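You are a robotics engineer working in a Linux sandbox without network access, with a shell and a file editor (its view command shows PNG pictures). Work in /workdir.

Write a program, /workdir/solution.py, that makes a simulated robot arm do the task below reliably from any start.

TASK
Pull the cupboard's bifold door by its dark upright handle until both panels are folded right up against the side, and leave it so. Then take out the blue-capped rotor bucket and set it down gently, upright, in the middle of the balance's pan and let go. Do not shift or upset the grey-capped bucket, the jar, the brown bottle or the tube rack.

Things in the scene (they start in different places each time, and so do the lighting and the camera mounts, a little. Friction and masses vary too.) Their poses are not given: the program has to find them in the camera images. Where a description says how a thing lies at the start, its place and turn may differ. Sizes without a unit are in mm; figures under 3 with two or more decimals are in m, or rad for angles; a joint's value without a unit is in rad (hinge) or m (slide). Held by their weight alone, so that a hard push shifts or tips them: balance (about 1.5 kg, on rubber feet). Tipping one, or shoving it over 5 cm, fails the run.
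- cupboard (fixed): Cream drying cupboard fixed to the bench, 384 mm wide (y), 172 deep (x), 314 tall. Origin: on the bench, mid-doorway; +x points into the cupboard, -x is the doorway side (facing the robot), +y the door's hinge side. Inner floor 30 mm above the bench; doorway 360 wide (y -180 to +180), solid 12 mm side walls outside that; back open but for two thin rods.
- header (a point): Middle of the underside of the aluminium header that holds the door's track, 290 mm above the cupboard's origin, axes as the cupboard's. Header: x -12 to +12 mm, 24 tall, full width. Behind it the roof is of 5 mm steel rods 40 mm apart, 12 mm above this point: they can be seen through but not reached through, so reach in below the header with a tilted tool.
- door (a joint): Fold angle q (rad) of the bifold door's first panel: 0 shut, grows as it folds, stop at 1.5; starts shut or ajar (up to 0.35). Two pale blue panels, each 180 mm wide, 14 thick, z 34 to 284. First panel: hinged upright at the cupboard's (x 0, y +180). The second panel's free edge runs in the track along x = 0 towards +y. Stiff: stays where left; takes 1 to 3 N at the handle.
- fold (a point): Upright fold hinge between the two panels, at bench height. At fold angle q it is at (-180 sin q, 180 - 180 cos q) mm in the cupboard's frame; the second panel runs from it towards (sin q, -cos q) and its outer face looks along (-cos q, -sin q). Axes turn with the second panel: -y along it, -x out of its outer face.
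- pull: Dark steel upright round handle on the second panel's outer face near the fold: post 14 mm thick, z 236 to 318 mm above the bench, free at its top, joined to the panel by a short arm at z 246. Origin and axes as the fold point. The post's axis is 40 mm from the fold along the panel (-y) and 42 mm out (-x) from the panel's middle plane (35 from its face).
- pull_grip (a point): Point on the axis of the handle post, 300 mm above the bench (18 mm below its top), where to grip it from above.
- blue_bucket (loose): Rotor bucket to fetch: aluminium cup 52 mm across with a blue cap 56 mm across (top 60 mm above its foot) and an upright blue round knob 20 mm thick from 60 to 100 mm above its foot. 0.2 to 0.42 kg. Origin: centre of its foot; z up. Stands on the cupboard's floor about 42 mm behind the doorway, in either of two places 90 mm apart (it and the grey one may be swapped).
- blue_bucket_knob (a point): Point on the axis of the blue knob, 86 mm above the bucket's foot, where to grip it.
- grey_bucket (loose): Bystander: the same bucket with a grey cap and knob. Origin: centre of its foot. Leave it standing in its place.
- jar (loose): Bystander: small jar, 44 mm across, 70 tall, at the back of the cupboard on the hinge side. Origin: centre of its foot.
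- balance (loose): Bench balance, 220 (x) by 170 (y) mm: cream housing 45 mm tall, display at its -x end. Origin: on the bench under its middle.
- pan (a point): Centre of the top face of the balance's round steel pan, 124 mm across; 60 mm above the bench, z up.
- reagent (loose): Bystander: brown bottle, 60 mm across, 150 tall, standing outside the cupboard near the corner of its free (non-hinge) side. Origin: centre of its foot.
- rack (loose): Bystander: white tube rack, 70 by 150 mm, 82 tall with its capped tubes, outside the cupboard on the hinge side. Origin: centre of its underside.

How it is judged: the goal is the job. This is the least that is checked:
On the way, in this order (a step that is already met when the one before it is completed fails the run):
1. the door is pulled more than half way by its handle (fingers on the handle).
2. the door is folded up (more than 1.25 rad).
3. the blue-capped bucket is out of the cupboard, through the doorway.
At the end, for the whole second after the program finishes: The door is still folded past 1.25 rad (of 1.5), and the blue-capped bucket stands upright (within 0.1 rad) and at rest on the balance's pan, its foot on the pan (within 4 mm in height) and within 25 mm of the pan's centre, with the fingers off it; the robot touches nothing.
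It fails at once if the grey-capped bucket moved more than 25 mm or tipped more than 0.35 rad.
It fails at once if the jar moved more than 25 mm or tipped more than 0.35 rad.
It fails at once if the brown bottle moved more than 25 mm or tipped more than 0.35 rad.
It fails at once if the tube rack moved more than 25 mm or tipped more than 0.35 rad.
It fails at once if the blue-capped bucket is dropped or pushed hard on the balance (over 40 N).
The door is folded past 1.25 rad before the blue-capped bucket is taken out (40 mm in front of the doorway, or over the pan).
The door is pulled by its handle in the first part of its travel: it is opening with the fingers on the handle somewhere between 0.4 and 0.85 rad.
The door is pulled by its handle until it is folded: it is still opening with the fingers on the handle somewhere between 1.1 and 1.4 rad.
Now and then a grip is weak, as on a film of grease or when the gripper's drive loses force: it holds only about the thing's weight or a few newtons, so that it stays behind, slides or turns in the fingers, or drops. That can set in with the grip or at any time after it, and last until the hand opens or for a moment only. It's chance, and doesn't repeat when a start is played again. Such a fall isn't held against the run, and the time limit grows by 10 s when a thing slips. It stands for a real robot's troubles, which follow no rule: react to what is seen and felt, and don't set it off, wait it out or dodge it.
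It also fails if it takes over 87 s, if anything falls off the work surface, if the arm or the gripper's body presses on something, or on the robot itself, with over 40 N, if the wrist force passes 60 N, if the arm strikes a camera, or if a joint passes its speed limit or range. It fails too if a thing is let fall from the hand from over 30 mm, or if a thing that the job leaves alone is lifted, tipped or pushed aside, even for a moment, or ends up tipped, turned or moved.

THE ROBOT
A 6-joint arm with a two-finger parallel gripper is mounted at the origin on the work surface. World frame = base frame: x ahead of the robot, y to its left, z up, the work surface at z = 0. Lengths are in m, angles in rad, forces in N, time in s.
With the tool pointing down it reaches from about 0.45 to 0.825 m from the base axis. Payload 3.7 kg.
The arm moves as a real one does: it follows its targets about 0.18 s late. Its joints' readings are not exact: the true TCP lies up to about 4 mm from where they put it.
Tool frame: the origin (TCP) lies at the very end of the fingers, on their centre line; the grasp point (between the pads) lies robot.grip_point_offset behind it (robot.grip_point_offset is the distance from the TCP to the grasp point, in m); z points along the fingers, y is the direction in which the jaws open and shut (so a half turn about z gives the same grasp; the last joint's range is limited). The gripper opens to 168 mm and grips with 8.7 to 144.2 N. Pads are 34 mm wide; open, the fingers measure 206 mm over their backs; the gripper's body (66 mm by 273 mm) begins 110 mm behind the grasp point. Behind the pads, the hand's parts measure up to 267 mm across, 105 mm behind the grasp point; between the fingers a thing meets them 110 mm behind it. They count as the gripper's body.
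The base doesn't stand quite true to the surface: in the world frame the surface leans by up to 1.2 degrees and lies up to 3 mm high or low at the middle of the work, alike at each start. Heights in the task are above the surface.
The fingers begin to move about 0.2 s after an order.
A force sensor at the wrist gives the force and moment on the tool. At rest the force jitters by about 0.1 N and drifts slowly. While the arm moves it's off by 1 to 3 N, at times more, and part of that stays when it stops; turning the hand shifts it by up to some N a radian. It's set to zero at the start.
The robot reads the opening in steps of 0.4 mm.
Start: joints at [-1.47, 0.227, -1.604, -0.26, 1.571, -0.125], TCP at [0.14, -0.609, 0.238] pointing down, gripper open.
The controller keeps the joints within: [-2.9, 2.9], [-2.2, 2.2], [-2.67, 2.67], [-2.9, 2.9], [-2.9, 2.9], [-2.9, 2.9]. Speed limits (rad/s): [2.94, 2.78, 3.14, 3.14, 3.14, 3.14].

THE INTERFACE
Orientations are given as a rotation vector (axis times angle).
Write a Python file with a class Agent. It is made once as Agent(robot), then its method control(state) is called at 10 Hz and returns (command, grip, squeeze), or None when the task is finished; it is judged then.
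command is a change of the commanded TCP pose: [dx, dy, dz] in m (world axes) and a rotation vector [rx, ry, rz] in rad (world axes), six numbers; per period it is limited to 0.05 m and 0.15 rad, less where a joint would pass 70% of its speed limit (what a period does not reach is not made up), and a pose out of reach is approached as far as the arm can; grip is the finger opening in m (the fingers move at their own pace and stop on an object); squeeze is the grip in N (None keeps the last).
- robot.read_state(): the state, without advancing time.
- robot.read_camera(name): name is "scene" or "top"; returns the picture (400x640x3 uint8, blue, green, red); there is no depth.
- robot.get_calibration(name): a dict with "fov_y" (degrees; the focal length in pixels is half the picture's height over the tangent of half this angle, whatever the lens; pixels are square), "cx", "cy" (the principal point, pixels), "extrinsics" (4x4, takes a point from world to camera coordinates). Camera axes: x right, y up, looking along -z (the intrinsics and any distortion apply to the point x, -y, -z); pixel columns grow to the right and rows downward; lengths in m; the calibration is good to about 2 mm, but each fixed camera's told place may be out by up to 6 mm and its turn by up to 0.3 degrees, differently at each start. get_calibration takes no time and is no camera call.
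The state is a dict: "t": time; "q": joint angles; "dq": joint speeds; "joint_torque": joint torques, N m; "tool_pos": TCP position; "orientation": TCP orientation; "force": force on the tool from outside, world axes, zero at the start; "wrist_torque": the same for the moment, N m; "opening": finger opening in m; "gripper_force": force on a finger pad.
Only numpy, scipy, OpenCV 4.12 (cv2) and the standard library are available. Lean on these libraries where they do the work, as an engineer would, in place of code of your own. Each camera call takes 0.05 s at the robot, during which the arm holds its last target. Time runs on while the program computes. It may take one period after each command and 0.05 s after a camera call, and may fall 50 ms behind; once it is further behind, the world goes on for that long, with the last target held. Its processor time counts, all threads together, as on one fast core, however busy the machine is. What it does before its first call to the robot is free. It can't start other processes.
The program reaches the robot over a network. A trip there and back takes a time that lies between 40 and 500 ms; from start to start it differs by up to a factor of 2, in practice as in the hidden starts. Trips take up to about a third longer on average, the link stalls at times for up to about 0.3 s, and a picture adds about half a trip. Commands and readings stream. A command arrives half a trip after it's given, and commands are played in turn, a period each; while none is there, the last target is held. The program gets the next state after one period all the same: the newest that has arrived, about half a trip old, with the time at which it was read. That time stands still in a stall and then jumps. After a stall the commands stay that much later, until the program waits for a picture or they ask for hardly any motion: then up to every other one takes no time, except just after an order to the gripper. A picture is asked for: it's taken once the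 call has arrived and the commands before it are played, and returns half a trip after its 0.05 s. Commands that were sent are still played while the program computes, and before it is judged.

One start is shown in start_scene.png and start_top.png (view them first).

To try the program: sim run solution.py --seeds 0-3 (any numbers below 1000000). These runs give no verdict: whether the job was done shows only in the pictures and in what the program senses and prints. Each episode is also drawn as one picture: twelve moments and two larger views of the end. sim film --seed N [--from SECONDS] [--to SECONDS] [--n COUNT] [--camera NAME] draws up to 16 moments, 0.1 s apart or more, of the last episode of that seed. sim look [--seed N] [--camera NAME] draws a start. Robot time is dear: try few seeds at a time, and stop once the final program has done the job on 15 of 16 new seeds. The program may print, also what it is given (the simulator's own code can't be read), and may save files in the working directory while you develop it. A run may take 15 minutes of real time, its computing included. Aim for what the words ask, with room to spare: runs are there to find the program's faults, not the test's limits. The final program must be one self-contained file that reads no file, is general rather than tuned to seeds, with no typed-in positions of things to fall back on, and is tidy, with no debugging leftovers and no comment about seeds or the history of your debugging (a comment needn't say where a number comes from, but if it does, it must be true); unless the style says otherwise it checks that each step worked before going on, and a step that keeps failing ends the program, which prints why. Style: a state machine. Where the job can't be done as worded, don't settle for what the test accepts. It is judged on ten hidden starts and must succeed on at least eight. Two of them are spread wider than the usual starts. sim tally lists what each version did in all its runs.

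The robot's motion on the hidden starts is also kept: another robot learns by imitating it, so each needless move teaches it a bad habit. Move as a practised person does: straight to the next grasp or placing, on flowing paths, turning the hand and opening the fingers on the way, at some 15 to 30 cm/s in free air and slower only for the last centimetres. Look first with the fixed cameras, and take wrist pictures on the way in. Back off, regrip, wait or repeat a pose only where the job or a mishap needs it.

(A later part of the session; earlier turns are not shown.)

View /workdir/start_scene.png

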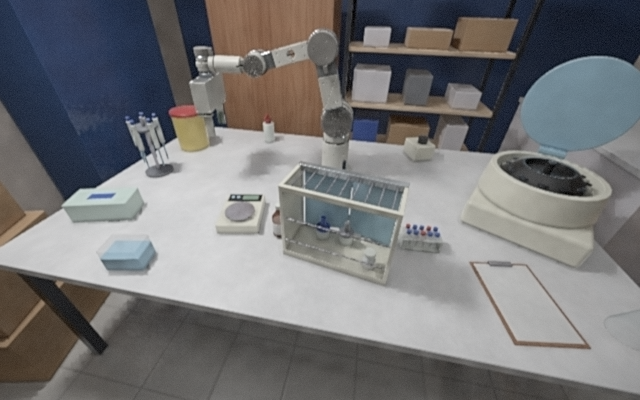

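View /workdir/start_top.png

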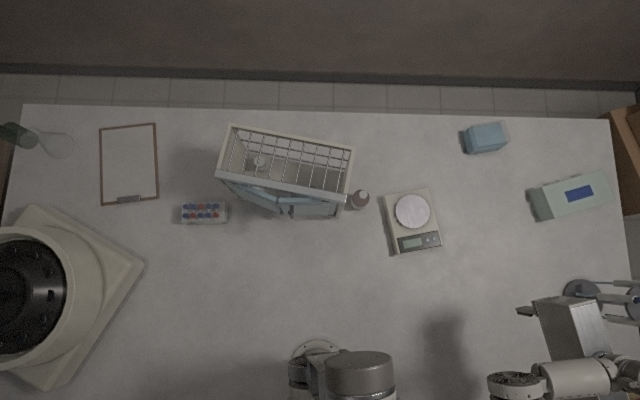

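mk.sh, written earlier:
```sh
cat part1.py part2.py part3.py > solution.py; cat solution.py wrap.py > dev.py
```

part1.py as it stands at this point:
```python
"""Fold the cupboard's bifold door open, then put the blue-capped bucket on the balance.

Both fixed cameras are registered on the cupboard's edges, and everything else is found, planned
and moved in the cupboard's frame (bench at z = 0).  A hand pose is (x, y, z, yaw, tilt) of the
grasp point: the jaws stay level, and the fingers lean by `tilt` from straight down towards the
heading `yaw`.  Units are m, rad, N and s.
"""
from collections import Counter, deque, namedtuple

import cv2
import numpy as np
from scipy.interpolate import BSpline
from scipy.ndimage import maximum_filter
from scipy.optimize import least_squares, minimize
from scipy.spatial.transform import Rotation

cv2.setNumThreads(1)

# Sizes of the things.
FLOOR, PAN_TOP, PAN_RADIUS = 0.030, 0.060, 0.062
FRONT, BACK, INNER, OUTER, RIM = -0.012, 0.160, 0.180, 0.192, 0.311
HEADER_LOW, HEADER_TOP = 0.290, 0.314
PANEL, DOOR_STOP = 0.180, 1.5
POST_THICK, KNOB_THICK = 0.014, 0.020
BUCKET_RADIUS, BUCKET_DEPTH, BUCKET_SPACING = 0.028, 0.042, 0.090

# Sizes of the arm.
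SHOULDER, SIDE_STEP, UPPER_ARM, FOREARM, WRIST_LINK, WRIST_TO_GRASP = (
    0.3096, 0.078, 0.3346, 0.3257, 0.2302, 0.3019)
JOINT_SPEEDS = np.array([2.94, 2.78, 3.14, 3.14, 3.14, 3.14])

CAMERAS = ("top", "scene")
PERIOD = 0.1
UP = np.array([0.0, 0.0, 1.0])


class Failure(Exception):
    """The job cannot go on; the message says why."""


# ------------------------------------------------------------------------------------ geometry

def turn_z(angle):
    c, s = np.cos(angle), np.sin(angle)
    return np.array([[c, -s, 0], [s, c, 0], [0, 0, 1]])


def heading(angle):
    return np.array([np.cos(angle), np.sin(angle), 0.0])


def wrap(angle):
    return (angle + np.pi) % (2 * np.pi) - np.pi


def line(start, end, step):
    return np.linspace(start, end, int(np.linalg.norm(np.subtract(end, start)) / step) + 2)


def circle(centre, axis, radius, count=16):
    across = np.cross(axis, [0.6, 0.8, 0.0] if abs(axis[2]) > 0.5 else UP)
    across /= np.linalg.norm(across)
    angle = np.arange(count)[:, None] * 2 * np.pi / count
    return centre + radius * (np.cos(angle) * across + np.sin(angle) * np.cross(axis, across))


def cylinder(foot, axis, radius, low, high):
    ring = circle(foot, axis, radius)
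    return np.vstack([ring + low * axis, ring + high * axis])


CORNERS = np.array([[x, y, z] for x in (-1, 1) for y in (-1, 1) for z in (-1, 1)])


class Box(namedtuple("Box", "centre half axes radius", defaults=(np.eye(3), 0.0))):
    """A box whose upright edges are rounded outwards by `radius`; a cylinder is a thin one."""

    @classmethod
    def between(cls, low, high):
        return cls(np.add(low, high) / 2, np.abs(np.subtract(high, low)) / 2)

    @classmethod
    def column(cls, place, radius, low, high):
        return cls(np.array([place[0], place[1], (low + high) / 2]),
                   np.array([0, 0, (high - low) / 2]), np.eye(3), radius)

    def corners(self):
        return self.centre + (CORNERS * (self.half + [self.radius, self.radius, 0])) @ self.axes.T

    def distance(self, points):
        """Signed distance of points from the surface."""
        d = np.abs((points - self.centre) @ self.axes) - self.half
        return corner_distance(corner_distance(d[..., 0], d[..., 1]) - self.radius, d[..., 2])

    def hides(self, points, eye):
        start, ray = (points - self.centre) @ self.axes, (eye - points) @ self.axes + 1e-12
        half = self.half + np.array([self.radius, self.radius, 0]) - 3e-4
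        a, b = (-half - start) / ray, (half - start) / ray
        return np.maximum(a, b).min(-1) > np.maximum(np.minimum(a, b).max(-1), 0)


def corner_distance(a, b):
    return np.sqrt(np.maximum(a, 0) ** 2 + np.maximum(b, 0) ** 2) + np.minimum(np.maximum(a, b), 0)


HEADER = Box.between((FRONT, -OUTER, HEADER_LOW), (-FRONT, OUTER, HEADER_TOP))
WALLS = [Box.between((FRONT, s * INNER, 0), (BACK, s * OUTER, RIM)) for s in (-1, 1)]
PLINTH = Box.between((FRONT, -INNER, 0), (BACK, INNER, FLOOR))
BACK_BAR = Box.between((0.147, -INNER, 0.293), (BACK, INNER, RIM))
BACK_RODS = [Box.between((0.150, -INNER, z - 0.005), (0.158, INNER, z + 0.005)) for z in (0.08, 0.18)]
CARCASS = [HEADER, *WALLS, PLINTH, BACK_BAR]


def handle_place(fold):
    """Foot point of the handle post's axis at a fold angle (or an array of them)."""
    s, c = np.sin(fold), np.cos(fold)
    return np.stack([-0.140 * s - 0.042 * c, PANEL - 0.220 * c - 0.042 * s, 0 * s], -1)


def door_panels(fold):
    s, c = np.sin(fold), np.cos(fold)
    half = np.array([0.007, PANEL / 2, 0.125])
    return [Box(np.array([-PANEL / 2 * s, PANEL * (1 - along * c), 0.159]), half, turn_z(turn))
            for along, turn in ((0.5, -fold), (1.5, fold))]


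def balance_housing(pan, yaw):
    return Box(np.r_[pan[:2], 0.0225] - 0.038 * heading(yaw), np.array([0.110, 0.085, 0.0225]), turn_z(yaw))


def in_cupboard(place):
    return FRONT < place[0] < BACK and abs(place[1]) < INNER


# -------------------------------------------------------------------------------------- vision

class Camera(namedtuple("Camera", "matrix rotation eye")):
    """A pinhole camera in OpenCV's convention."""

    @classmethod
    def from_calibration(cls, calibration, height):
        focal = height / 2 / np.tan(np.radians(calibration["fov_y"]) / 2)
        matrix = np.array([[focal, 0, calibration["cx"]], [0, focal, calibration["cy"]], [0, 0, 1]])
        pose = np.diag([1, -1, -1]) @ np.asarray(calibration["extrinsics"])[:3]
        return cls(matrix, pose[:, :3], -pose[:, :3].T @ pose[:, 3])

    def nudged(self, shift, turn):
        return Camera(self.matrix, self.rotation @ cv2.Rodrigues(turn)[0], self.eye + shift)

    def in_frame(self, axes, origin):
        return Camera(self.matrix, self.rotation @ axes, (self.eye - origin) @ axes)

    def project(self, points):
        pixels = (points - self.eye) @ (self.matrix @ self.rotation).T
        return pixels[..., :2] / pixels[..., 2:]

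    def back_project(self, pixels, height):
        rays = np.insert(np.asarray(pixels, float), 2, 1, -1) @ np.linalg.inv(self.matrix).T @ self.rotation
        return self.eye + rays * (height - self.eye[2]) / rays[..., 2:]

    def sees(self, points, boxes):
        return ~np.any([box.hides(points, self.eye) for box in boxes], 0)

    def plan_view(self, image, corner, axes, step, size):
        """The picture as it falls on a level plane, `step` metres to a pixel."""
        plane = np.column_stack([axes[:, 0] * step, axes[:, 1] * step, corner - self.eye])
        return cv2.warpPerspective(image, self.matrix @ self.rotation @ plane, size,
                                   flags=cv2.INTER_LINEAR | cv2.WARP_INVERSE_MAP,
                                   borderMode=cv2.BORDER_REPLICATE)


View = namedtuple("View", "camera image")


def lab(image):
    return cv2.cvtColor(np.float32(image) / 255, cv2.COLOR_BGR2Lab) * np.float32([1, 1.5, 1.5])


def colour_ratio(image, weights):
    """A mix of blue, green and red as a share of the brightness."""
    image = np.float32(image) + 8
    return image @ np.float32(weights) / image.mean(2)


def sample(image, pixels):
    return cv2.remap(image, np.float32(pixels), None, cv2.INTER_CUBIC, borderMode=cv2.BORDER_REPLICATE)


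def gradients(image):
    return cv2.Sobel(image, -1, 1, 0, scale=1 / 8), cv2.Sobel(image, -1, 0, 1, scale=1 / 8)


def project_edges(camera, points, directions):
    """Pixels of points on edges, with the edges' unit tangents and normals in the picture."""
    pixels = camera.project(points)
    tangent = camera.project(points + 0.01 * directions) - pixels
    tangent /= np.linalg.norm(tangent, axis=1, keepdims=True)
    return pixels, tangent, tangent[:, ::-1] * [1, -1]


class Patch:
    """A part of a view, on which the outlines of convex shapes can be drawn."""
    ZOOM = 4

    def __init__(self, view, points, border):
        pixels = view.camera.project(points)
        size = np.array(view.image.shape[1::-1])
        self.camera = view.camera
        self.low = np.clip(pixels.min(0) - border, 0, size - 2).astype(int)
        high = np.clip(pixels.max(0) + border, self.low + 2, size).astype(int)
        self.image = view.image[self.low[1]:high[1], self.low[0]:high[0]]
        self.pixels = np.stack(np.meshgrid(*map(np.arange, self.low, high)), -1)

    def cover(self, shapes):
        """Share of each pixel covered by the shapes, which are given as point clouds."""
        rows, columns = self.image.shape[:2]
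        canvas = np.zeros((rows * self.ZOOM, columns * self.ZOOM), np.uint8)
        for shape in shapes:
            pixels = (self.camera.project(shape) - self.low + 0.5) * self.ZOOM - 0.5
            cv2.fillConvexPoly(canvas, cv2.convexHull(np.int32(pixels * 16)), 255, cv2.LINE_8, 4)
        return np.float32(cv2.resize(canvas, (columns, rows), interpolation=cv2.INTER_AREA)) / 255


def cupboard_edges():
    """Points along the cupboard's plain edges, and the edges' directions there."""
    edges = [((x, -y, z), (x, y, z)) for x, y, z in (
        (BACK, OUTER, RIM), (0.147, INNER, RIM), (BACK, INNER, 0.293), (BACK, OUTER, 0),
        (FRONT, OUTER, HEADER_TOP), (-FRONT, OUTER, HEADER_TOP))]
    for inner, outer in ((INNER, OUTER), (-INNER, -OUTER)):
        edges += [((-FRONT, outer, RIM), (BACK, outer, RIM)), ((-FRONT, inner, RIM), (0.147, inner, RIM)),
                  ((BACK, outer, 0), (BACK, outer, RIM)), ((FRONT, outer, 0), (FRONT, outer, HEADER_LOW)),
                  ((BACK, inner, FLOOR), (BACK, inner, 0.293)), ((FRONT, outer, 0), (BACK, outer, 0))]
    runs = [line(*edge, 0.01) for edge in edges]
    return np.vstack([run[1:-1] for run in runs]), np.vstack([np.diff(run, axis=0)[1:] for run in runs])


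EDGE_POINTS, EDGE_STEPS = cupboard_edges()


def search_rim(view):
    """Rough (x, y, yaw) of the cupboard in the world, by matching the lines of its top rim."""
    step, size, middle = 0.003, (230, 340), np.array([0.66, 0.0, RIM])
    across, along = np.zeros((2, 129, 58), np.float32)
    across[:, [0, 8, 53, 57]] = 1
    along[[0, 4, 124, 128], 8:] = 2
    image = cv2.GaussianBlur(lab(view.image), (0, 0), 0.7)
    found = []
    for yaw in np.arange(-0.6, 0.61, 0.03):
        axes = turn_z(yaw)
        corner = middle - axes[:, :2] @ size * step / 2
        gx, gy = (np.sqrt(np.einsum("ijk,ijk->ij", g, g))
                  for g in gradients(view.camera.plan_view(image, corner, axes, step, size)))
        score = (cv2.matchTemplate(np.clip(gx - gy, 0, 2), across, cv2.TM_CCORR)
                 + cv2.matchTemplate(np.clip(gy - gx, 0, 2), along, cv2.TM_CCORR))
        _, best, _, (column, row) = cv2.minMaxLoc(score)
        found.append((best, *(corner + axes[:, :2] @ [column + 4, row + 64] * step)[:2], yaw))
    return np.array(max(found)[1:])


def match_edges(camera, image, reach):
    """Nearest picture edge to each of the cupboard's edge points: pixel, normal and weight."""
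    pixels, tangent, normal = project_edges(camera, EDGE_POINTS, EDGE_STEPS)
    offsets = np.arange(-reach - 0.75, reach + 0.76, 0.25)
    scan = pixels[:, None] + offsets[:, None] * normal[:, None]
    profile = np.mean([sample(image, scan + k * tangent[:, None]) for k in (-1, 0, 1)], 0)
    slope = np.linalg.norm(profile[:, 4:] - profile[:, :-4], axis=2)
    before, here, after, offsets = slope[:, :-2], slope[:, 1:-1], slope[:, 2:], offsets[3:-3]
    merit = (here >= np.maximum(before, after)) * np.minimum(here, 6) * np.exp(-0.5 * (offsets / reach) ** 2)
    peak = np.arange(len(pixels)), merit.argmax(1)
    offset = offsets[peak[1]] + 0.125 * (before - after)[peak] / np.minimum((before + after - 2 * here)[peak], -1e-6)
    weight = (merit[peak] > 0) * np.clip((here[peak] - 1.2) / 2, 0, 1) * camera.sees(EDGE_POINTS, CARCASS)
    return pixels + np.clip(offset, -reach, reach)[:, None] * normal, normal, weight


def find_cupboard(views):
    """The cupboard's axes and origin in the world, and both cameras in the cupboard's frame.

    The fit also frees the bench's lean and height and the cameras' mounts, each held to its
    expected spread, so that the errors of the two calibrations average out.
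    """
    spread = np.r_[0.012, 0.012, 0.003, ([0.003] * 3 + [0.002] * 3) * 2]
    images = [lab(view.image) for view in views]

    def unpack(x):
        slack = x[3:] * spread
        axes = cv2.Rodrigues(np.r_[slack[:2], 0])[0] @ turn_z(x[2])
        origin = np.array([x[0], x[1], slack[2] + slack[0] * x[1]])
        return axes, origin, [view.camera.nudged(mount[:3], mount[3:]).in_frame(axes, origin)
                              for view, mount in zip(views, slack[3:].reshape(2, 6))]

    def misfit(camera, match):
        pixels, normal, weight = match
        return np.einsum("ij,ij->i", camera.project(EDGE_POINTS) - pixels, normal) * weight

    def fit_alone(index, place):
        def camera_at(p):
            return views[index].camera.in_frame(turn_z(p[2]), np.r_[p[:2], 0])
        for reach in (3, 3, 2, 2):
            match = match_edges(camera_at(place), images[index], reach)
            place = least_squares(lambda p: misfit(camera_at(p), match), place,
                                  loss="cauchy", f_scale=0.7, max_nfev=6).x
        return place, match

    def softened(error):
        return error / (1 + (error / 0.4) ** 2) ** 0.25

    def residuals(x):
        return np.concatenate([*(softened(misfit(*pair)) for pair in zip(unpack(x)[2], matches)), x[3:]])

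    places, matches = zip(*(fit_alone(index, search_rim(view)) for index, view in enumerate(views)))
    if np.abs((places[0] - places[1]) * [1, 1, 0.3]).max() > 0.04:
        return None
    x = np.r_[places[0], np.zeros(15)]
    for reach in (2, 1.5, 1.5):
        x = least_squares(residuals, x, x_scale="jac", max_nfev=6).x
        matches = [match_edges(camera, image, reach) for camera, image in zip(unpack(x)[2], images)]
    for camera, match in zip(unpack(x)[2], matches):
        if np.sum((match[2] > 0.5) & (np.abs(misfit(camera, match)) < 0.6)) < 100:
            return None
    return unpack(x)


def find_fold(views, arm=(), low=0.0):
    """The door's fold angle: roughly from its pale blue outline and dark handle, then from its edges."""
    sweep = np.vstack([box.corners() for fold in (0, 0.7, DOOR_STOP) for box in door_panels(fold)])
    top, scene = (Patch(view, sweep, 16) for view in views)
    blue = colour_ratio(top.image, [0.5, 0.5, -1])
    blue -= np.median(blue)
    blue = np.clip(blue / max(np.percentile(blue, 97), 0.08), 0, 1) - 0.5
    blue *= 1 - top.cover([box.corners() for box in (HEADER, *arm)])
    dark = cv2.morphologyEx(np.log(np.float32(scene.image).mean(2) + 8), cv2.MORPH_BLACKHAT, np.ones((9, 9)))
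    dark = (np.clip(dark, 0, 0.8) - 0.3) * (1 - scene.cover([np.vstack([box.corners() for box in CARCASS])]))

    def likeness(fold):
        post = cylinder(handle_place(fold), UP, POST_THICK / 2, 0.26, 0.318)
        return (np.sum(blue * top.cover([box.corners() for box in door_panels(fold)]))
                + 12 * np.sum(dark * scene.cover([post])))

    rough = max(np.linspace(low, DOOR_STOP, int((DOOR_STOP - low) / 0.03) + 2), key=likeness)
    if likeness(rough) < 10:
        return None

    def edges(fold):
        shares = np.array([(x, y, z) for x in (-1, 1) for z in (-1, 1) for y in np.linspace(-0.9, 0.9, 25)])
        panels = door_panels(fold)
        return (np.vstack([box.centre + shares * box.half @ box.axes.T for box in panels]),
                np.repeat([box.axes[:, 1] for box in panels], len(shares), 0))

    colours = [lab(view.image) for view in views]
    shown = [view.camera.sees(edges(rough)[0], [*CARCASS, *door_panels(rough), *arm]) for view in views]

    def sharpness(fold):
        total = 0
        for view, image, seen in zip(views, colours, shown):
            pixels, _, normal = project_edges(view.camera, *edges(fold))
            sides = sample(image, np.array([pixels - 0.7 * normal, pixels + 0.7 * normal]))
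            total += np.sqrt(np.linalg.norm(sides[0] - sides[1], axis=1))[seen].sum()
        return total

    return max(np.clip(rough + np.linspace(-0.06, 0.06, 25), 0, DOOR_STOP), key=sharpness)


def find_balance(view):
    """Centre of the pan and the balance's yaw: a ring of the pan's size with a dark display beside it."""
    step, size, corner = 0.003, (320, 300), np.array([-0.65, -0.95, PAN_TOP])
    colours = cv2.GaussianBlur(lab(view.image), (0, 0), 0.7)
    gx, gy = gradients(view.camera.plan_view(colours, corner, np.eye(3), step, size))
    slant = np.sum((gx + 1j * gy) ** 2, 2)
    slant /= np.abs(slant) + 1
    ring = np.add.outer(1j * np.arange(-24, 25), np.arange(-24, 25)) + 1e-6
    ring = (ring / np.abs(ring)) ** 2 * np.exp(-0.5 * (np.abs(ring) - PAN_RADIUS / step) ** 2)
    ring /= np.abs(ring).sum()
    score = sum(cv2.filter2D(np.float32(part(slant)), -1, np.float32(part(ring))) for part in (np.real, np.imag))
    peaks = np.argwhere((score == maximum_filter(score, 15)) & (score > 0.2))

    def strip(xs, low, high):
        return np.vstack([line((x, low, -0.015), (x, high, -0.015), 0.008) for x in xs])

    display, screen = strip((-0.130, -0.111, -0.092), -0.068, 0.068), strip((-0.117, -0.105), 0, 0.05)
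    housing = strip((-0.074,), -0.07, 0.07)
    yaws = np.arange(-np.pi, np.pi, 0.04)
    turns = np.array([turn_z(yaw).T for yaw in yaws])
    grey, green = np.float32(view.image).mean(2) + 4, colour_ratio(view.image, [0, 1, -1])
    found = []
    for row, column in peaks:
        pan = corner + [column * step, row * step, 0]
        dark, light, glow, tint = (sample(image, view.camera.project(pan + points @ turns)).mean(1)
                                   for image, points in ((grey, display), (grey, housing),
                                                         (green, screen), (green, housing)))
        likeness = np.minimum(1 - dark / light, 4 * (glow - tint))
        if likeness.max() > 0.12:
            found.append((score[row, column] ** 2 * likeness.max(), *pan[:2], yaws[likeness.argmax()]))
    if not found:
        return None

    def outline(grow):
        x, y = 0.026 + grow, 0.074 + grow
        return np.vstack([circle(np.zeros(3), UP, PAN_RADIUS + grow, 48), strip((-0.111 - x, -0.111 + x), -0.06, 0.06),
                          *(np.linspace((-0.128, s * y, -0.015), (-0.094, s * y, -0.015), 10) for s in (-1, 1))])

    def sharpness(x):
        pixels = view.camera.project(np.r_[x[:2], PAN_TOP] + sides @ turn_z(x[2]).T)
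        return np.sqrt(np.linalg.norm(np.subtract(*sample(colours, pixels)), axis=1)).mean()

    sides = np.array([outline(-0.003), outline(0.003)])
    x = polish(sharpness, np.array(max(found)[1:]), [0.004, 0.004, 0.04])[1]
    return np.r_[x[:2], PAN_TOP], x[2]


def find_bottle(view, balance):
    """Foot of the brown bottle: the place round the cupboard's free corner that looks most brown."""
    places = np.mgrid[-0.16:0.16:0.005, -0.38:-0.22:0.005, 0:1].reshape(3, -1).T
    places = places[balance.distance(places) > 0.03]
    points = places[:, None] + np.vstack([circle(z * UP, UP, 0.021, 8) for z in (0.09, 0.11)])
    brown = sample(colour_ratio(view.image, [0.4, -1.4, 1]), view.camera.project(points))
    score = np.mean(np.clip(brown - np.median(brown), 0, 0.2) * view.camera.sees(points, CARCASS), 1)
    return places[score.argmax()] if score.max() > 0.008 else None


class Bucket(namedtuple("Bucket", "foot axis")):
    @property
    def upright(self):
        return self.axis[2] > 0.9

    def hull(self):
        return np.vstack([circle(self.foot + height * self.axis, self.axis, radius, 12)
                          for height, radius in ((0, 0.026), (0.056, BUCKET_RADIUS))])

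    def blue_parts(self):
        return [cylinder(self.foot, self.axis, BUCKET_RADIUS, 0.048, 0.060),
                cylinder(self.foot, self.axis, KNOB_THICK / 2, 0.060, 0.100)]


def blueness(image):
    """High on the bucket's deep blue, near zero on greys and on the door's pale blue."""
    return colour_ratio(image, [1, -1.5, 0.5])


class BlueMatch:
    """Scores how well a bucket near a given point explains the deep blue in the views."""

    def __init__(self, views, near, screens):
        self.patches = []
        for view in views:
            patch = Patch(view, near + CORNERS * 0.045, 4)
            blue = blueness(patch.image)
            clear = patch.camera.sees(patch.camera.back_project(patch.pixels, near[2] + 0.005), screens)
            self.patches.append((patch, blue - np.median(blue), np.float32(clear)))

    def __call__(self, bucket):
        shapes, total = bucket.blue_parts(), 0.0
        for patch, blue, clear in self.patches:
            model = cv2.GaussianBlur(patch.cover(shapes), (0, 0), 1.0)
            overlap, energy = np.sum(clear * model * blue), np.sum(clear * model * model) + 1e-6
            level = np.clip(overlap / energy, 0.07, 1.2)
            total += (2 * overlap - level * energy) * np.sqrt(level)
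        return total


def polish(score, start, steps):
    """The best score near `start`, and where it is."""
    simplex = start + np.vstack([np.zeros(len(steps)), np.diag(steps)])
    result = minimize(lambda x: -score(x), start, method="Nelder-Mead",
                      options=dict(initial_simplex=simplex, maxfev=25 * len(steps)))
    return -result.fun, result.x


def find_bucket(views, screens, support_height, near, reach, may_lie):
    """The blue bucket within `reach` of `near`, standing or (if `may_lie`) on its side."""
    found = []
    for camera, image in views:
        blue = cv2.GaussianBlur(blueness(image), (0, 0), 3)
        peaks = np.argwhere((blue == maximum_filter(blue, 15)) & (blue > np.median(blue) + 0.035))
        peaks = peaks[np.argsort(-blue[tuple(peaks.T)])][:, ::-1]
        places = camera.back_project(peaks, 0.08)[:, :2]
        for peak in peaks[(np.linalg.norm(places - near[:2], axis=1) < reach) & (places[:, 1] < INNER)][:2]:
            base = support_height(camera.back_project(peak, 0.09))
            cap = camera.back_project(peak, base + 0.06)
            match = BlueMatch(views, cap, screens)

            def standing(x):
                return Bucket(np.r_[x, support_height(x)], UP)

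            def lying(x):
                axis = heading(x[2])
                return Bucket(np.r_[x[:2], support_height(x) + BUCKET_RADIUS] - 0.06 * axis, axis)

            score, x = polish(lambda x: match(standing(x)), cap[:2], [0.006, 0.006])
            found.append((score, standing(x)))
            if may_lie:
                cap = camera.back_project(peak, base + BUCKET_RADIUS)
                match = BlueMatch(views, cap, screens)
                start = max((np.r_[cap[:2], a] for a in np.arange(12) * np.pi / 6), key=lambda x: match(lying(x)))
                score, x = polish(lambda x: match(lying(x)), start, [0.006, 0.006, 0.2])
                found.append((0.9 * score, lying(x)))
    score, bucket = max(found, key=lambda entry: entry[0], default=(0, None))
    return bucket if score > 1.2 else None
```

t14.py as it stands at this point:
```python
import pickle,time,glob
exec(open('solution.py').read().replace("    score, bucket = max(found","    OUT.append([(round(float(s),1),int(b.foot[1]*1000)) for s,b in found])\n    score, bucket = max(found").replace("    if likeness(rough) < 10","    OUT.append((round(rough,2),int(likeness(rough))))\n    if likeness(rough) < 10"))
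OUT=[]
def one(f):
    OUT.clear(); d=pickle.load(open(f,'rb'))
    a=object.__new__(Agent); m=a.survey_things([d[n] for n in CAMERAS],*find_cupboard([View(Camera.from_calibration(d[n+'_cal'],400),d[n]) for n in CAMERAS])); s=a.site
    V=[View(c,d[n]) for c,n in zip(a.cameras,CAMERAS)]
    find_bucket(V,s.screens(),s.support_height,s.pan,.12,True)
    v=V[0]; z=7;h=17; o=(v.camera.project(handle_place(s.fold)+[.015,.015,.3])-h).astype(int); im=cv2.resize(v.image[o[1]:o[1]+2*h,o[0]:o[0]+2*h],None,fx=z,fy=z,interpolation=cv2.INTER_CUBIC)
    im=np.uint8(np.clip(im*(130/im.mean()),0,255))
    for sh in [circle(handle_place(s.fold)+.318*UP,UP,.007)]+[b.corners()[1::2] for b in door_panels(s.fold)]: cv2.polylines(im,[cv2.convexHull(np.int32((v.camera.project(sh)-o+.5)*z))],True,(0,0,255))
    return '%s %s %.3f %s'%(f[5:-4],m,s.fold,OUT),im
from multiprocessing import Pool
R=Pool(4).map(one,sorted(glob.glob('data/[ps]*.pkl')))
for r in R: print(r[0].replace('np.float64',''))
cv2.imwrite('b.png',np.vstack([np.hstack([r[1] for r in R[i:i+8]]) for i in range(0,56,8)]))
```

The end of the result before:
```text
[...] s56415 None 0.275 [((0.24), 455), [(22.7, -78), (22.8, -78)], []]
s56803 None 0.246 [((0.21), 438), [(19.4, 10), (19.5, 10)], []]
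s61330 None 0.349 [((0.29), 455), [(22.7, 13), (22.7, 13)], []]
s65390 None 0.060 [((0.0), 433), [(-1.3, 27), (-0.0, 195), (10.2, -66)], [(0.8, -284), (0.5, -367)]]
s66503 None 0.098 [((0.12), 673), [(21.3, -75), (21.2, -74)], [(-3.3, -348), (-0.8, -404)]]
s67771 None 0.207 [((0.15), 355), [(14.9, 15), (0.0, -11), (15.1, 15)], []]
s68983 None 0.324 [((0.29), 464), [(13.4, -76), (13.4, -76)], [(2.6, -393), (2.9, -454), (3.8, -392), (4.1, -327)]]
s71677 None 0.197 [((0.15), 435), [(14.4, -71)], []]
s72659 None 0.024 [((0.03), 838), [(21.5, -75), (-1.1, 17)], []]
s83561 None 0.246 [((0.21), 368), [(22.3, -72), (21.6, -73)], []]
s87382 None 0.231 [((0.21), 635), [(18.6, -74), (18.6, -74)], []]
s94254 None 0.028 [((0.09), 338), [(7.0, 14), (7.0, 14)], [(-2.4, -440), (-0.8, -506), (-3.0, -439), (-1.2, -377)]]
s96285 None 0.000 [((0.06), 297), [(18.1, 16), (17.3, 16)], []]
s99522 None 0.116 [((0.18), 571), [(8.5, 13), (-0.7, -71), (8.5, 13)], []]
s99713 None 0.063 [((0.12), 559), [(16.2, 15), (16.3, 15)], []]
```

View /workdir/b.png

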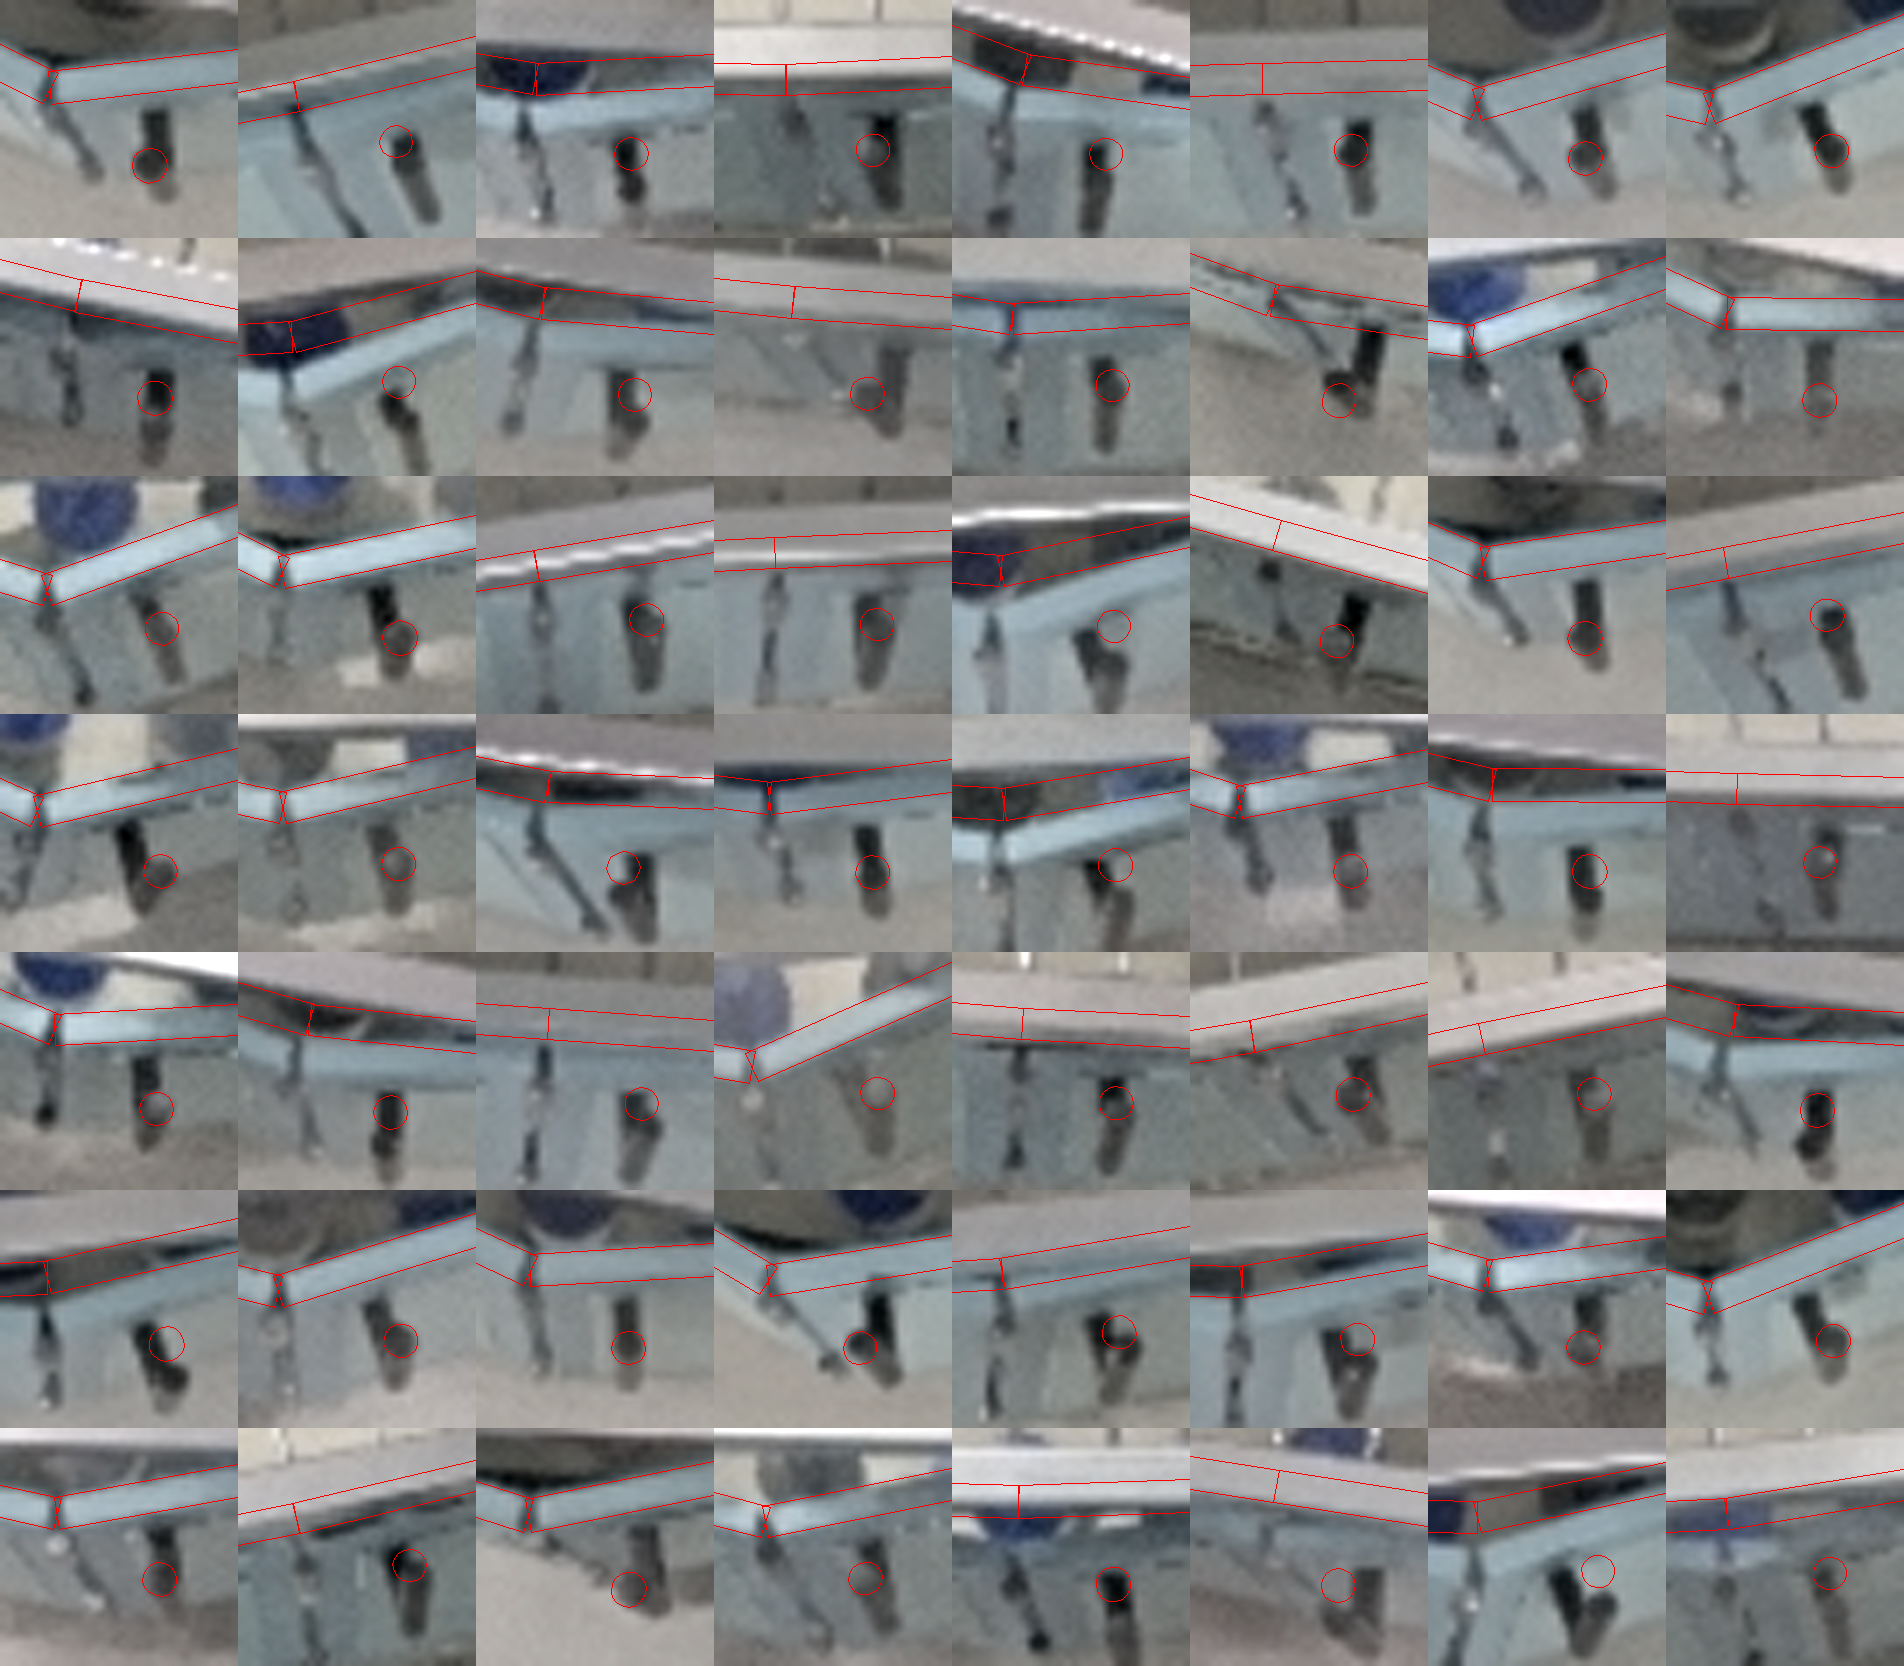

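```bash
cd /workdir; python3 - <<'EOF'
s=open('part1.py').read()
a=s.index("    def edges(fold):"); b=s.index("def find_balance")
s=s[:a]+'''    tints = [lab(view.image) @ np.float32([0, -1, -0.7]) for view in views]

    def sharpness(fold):
        """How steeply the door's tint falls off across the far top and near bottom edge of each panel."""
        total, panels = 0, door_panels(fold)
        for (camera, _), tint in zip(views, tints):
            for panel in panels:
                near = np.sign((camera.eye - panel.centre) @ panel.axes[:, 0])
                shares = np.array([(-near * z, y, z) for z in (-1, 1) for y in np.linspace(-0.9, 0.9, 20)])
                points = panel.centre + shares * panel.half @ panel.axes.T
                pixels, _, normal = project_edges(camera, points, panel.axes[:, 1])
                normal *= np.sign(np.sum(normal * (camera.project(panel.centre) - pixels), 1))[:, None]
                inside, outside = sample(tint, np.array([pixels + normal, pixels - normal]))
                total += np.sum((inside - outside) * camera.sees(points, [*CARCASS, *panels, *arm]))
        return total

    return max(np.clip(rough + np.arange(-0.04, 0.09, 0.0075), 0, DOOR_STOP), key=sharpness)


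'''+s[b:]
open('part1.py','w').write(s)
EOF
sh mk.sh; OMP_NUM_THREADS=1 python3 t14.py | cut -c1-32 | paste - - - -
```

View /workdir/b.png

```text
p00 None 0.293 [((0.24), 394), [	p01 None 0.123 [((0.09), 781), [	p02 None 0.205 [((0.12), 378), [	p03 None 0.042 [((0.03), 706), [
p04 None 0.219 [((0.18), 707), [	p05 None 0.020 [((0.0), 794), [(	p06 None 0.337 [((0.29), 462), [	p07 None 0.300 [((0.26), 419), [
p08 None 0.138 [((0.09), 440), [	p09 None 0.264 [((0.18), 527), [	p10 None 0.190 [((0.15), 463), [	p11 None 0.020 [((0.0), 187), [(
p12 None 0.130 [((0.12), 593), [	p13 None 0.049 [((0.06), 357), [	p14 None 0.226 [((0.18), 490), [	p15 None 0.204 [((0.18), 493), [
s01036 None 0.351 [((0.32), 506)	s06723 None 0.336 [((0.32), 421)	s08554 None 0.020 [((0.0), 828),	s13466 None 0.042 [((0.0), 743),
s14985 None 0.286 [((0.21), 524)	s16361 None 0.139 [((0.06), 487)	s16503 None 0.263 [((0.24), 354)	s16710 None 0.109 [((0.06), 817)
s16924 None 0.336 [((0.32), 452)	s19163 None 0.226 [((0.21), 568)	s22534 None 0.183 [((0.12), 501)	s22632 None 0.146 [((0.06), 353)
s23654 None 0.205 [((0.12), 471)	s26139 None 0.255 [((0.24), 406)	s27771 None 0.211 [((0.18), 463)	s31917 None 0.028 [((0.0), 733),
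s32349 None 0.241 [((0.21), 442)	s35562 None 0.205 [((0.15), 334)	s37954 None 0.079 [((0.06), 716)	s39724 None 0.322 [((0.26), 675)
s40104 None 0.034 [((0.03), 750)	s44084 None 0.042 [((0.03), 690)	s48810 None 0.057 [((0.03), 732)	s49412 None 0.227 [((0.15), 342)
s55927 None 0.212 [((0.15), 369)	s56415 None 0.270 [((0.24), 455)	s56803 None 0.256 [((0.21), 438)	s61330 None 0.344 [((0.29), 455)
s65390 None 0.087 [((0.0), 433),	s66503 None 0.183 [((0.12), 673)	s67771 None 0.227 [((0.15), 355)	s68983 None 0.337 [((0.29), 464)
s71677 None 0.205 [((0.15), 435)	s72659 None 0.049 [((0.03), 838)	s83561 None 0.233 [((0.21), 368)	s87382 None 0.248 [((0.21), 635)
s94254 None 0.176 [((0.09), 338)	s96285 None 0.139 [((0.06), 297)	s99522 None 0.226 [((0.18), 571)	s99713 None 0.183 [((0.12), 559)
```

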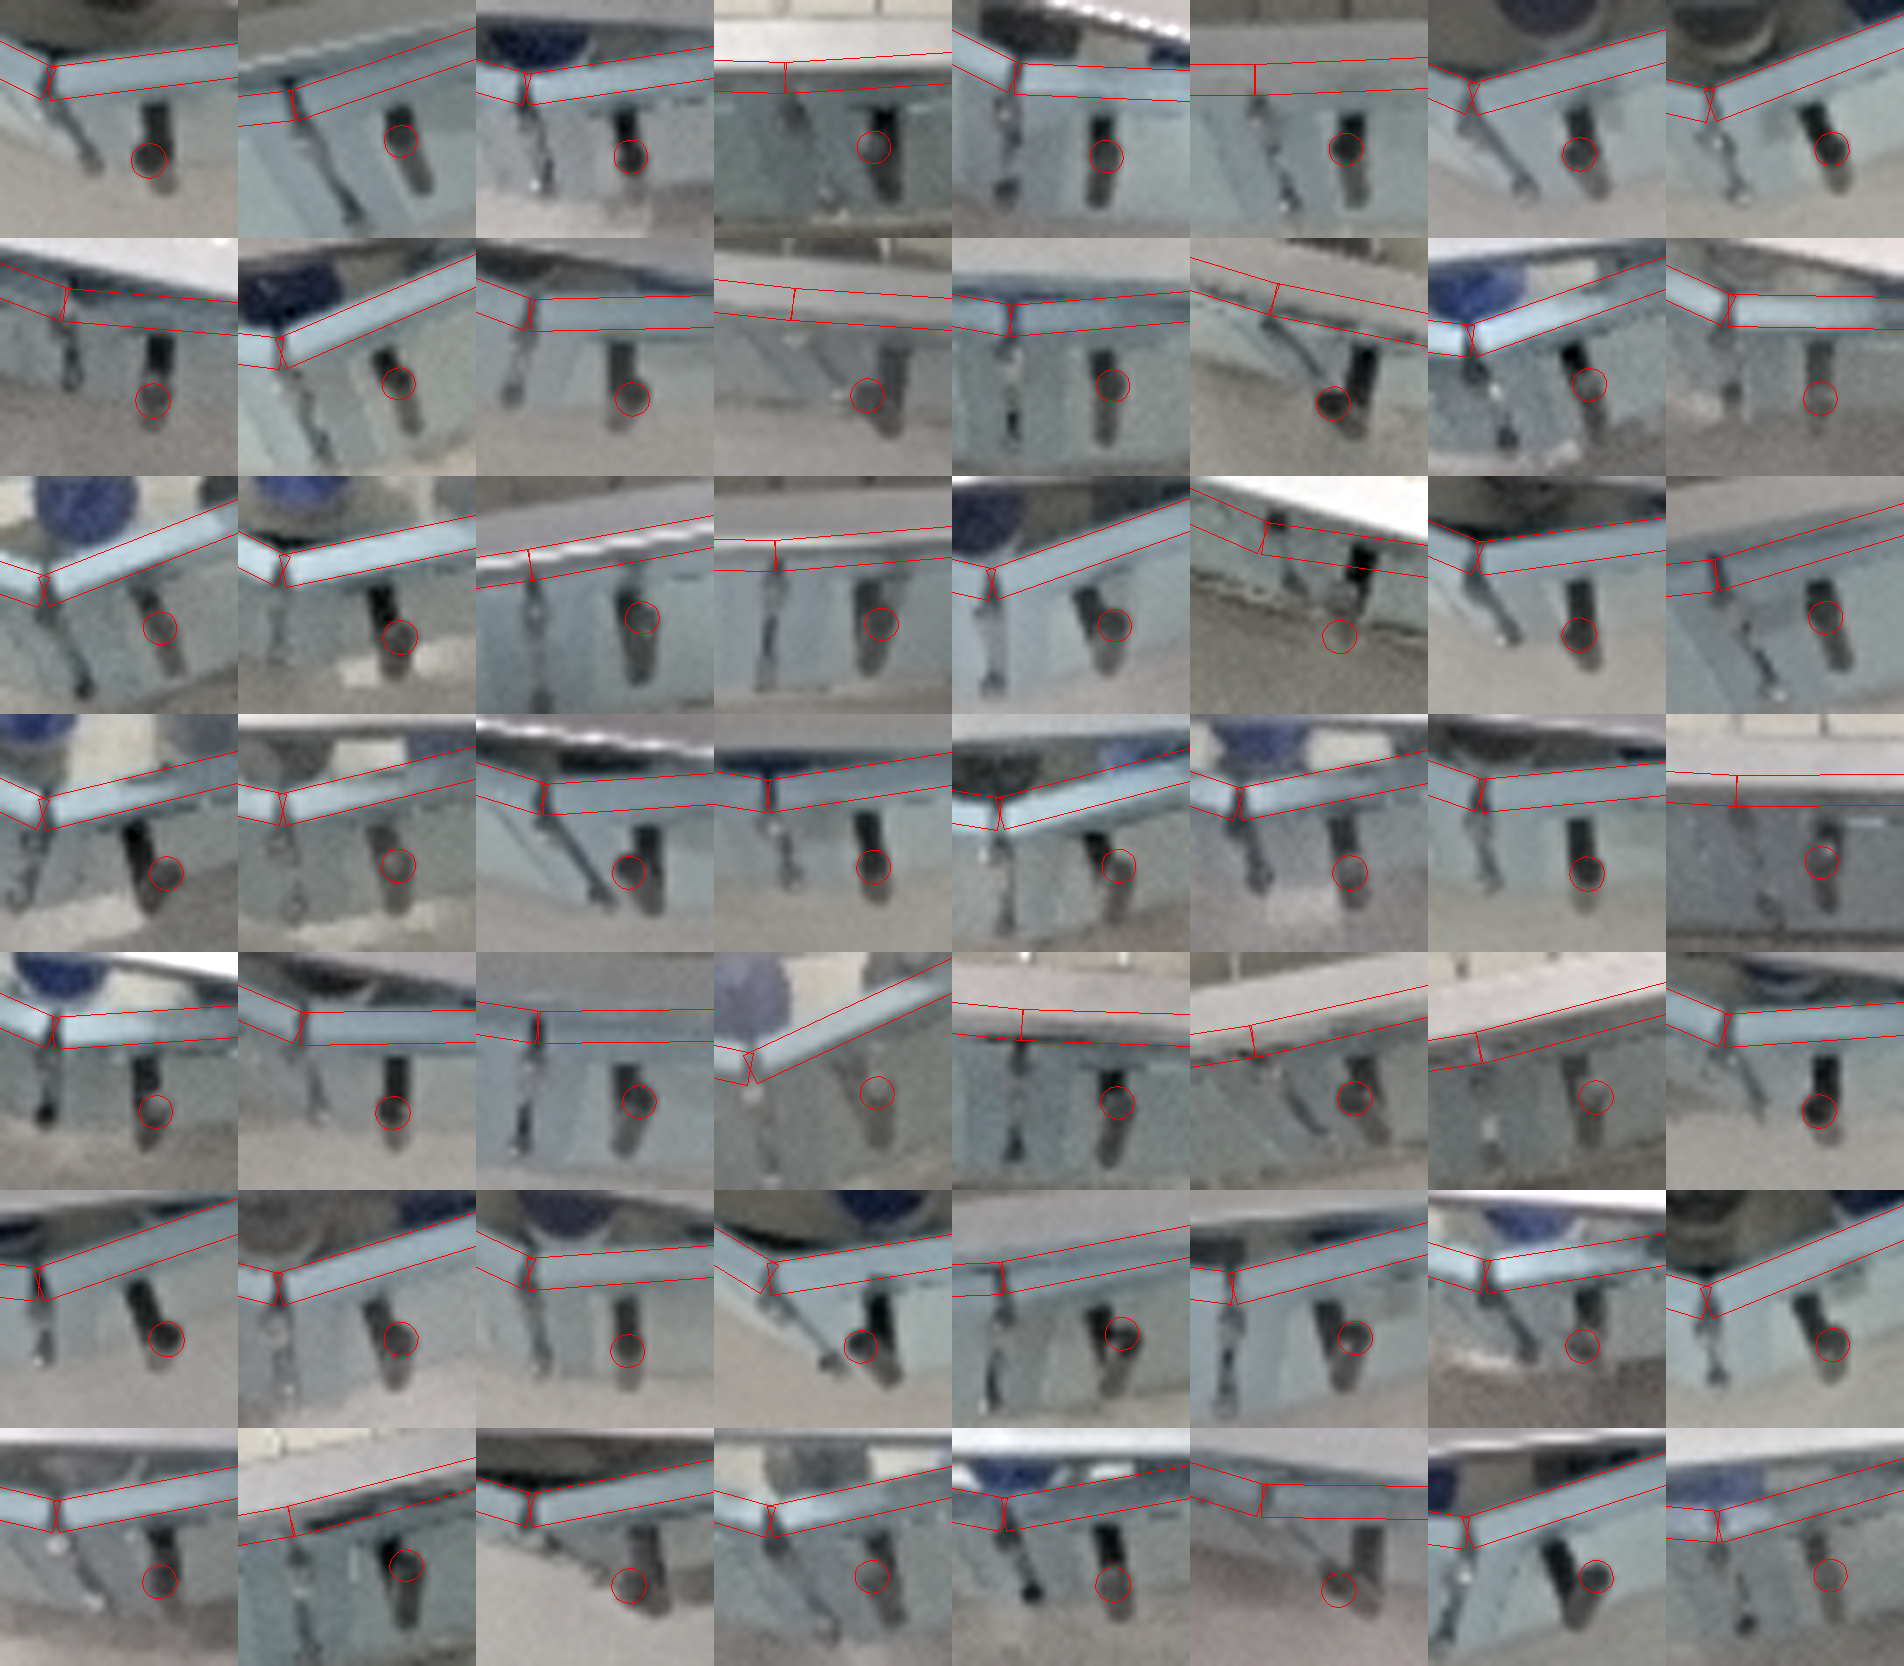

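```bash
cd /workdir; cat > t15.py <<'EOF'
import pickle,time,glob
exec(open('solution.py').read().replace("    return max(np.clip(rough + np.arange","    OUT.append(sharpness)\n    return max(np.clip(rough + np.arange"))
OUT=[]
def one(f):
    OUT.clear(); d=pickle.load(open(f,'rb'))
    A,o,cams=find_cupboard([View(Camera.from_calibration(d[n+'_cal'],400),d[n]) for n in CAMERAS])
    V=[View(c,d[n]) for c,n in zip(cams,CAMERAS)]; e=find_fold(V)
    cam=cams[1]; L=np.float32(V[1].image).mean(2)
    Q=np.arange(-.05,.45,.005); S=[]
    for q in Q:
        p=handle_place(q)+.318*UP; aw=(p-cam.eye)*[1,1,0]; p=p+.005*aw/np.linalg.norm(aw)
        u,t,n=project_edges(cam,p[None],UP)
        g=sample(L,np.array([[u[0]+a*t[0]+b*n[0] for b in (-3,-.5,.5,3)] for a in (-1.5,-.5,.5,1.5)])); r=1-(g[:,1]+g[:,2])/(g[:,0]+g[:,3])
        S.append(r[:2].sum()-r[2:].sum())
    E=np.array([OUT[0](q) for q in Q])
    return e,Q[np.argmax(S)],max(S),E.max(),f[5:-4],np.array(S),E
from multiprocessing import Pool
R=sorted(Pool(4).map(one,sorted(glob.glob('data/[ps]*.pkl'))),key=lambda r:r[1])
for r in R: print('%s edge %.3f post %.3f diff %.3f  S %.2f E %.0f'%(r[4],r[0],r[1],r[0]-r[1],r[2],r[3]))
EOF
OMP_NUM_THREADS=1 python3 t15.py | paste - -
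```

```text
s08554 edge 0.020 post -0.045 diff 0.065  S 1.05 E 252	s31917 edge 0.028 post -0.005 diff 0.033  S 1.18 E 280
s13466 edge 0.042 post 0.005 diff 0.038  S 1.10 E 268	p03 edge 0.042 post 0.025 diff 0.017  S 1.04 E 301
p11 edge 0.020 post 0.035 diff -0.015  S 1.10 E 166	s44084 edge 0.042 post 0.035 diff 0.007  S 0.90 E 264
s40104 edge 0.034 post 0.040 diff -0.006  S 1.04 E 238	s48810 edge 0.057 post 0.040 diff 0.017  S 1.00 E 252
s72659 edge 0.049 post 0.040 diff 0.009  S 1.08 E 282	p05 edge 0.020 post 0.050 diff -0.030  S 1.21 E 289
p13 edge 0.049 post 0.060 diff -0.011  S 1.17 E 160	s16361 edge 0.139 post 0.075 diff 0.064  S 0.96 E 175
s37954 edge 0.079 post 0.075 diff 0.004  S 0.91 E 213	p01 edge 0.123 post 0.085 diff 0.038  S 1.04 E 269
s16710 edge 0.109 post 0.095 diff 0.014  S 0.76 E 235	s65390 edge 0.087 post 0.095 diff -0.007  S 0.40 E 197
s22632 edge 0.146 post 0.110 diff 0.036  S 0.93 E 254	s96285 edge 0.139 post 0.110 diff 0.029  S 1.04 E 164
p12 edge 0.130 post 0.125 diff 0.005  S 0.92 E 233	p08 edge 0.138 post 0.140 diff -0.002  S 0.84 E 188
s94254 edge 0.176 post 0.165 diff 0.011  S 0.72 E 196	p04 edge 0.219 post 0.170 diff 0.049  S 0.91 E 300
s22534 edge 0.183 post 0.170 diff 0.013  S 0.91 E 287	s99713 edge 0.183 post 0.175 diff 0.008  S 0.95 E 196
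s66503 edge 0.183 post 0.180 diff 0.003  S 1.10 E 374	s71677 edge 0.205 post 0.180 diff 0.025  S 1.18 E 265
p10 edge 0.190 post 0.185 diff 0.005  S 0.95 E 272	p15 edge 0.204 post 0.190 diff 0.014  S 1.08 E 284
p02 edge 0.205 post 0.200 diff 0.005  S 0.68 E 244	s23654 edge 0.205 post 0.205 diff 0.000  S 0.87 E 270
s99522 edge 0.226 post 0.205 diff 0.021  S 0.81 E 306	s35562 edge 0.205 post 0.210 diff -0.005  S 0.97 E 288
s27771 edge 0.211 post 0.215 diff -0.004  S 0.99 E 322	s55927 edge 0.212 post 0.220 diff -0.008  S 1.08 E 227
p14 edge 0.226 post 0.225 diff 0.001  S 0.81 E 260	s19163 edge 0.226 post 0.230 diff -0.004  S 1.14 E 287
s87382 edge 0.248 post 0.230 diff 0.018  S 0.86 E 287	s49412 edge 0.227 post 0.235 diff -0.008  S 0.78 E 270
s56803 edge 0.256 post 0.235 diff 0.021  S 0.58 E 259	s83561 edge 0.233 post 0.235 diff -0.002  S 0.98 E 284
s14985 edge 0.286 post 0.240 diff 0.046  S 0.85 E 319	s67771 edge 0.227 post 0.240 diff -0.013  S 0.72 E 265
p09 edge 0.264 post 0.245 diff 0.019  S 0.98 E 320	s32349 edge 0.241 post 0.250 diff -0.009  S 0.90 E 292
s26139 edge 0.255 post 0.265 diff -0.010  S 0.90 E 277	s16503 edge 0.263 post 0.275 diff -0.012  S 0.86 E 318
p06 edge 0.337 post 0.285 diff 0.052  S 0.84 E 335	s56415 edge 0.270 post 0.285 diff -0.015  S 1.03 E 306
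p00 edge 0.293 post 0.295 diff -0.002  S 0.92 E 326	p07 edge 0.300 post 0.305 diff -0.005  S 0.65 E 336
s61330 edge 0.344 post 0.305 diff 0.039  S 0.87 E 387	s68983 edge 0.337 post 0.320 diff 0.017  S 0.83 E 360
s16924 edge 0.336 post 0.330 diff 0.006  S 1.04 E 350	s39724 edge 0.322 post 0.330 diff -0.008  S 0.89 E 341
s01036 edge 0.351 post 0.340 diff 0.011  S 0.87 E 335	s06723 edge 0.336 post 0.340 diff -0.004  S 0.92 E 306
```

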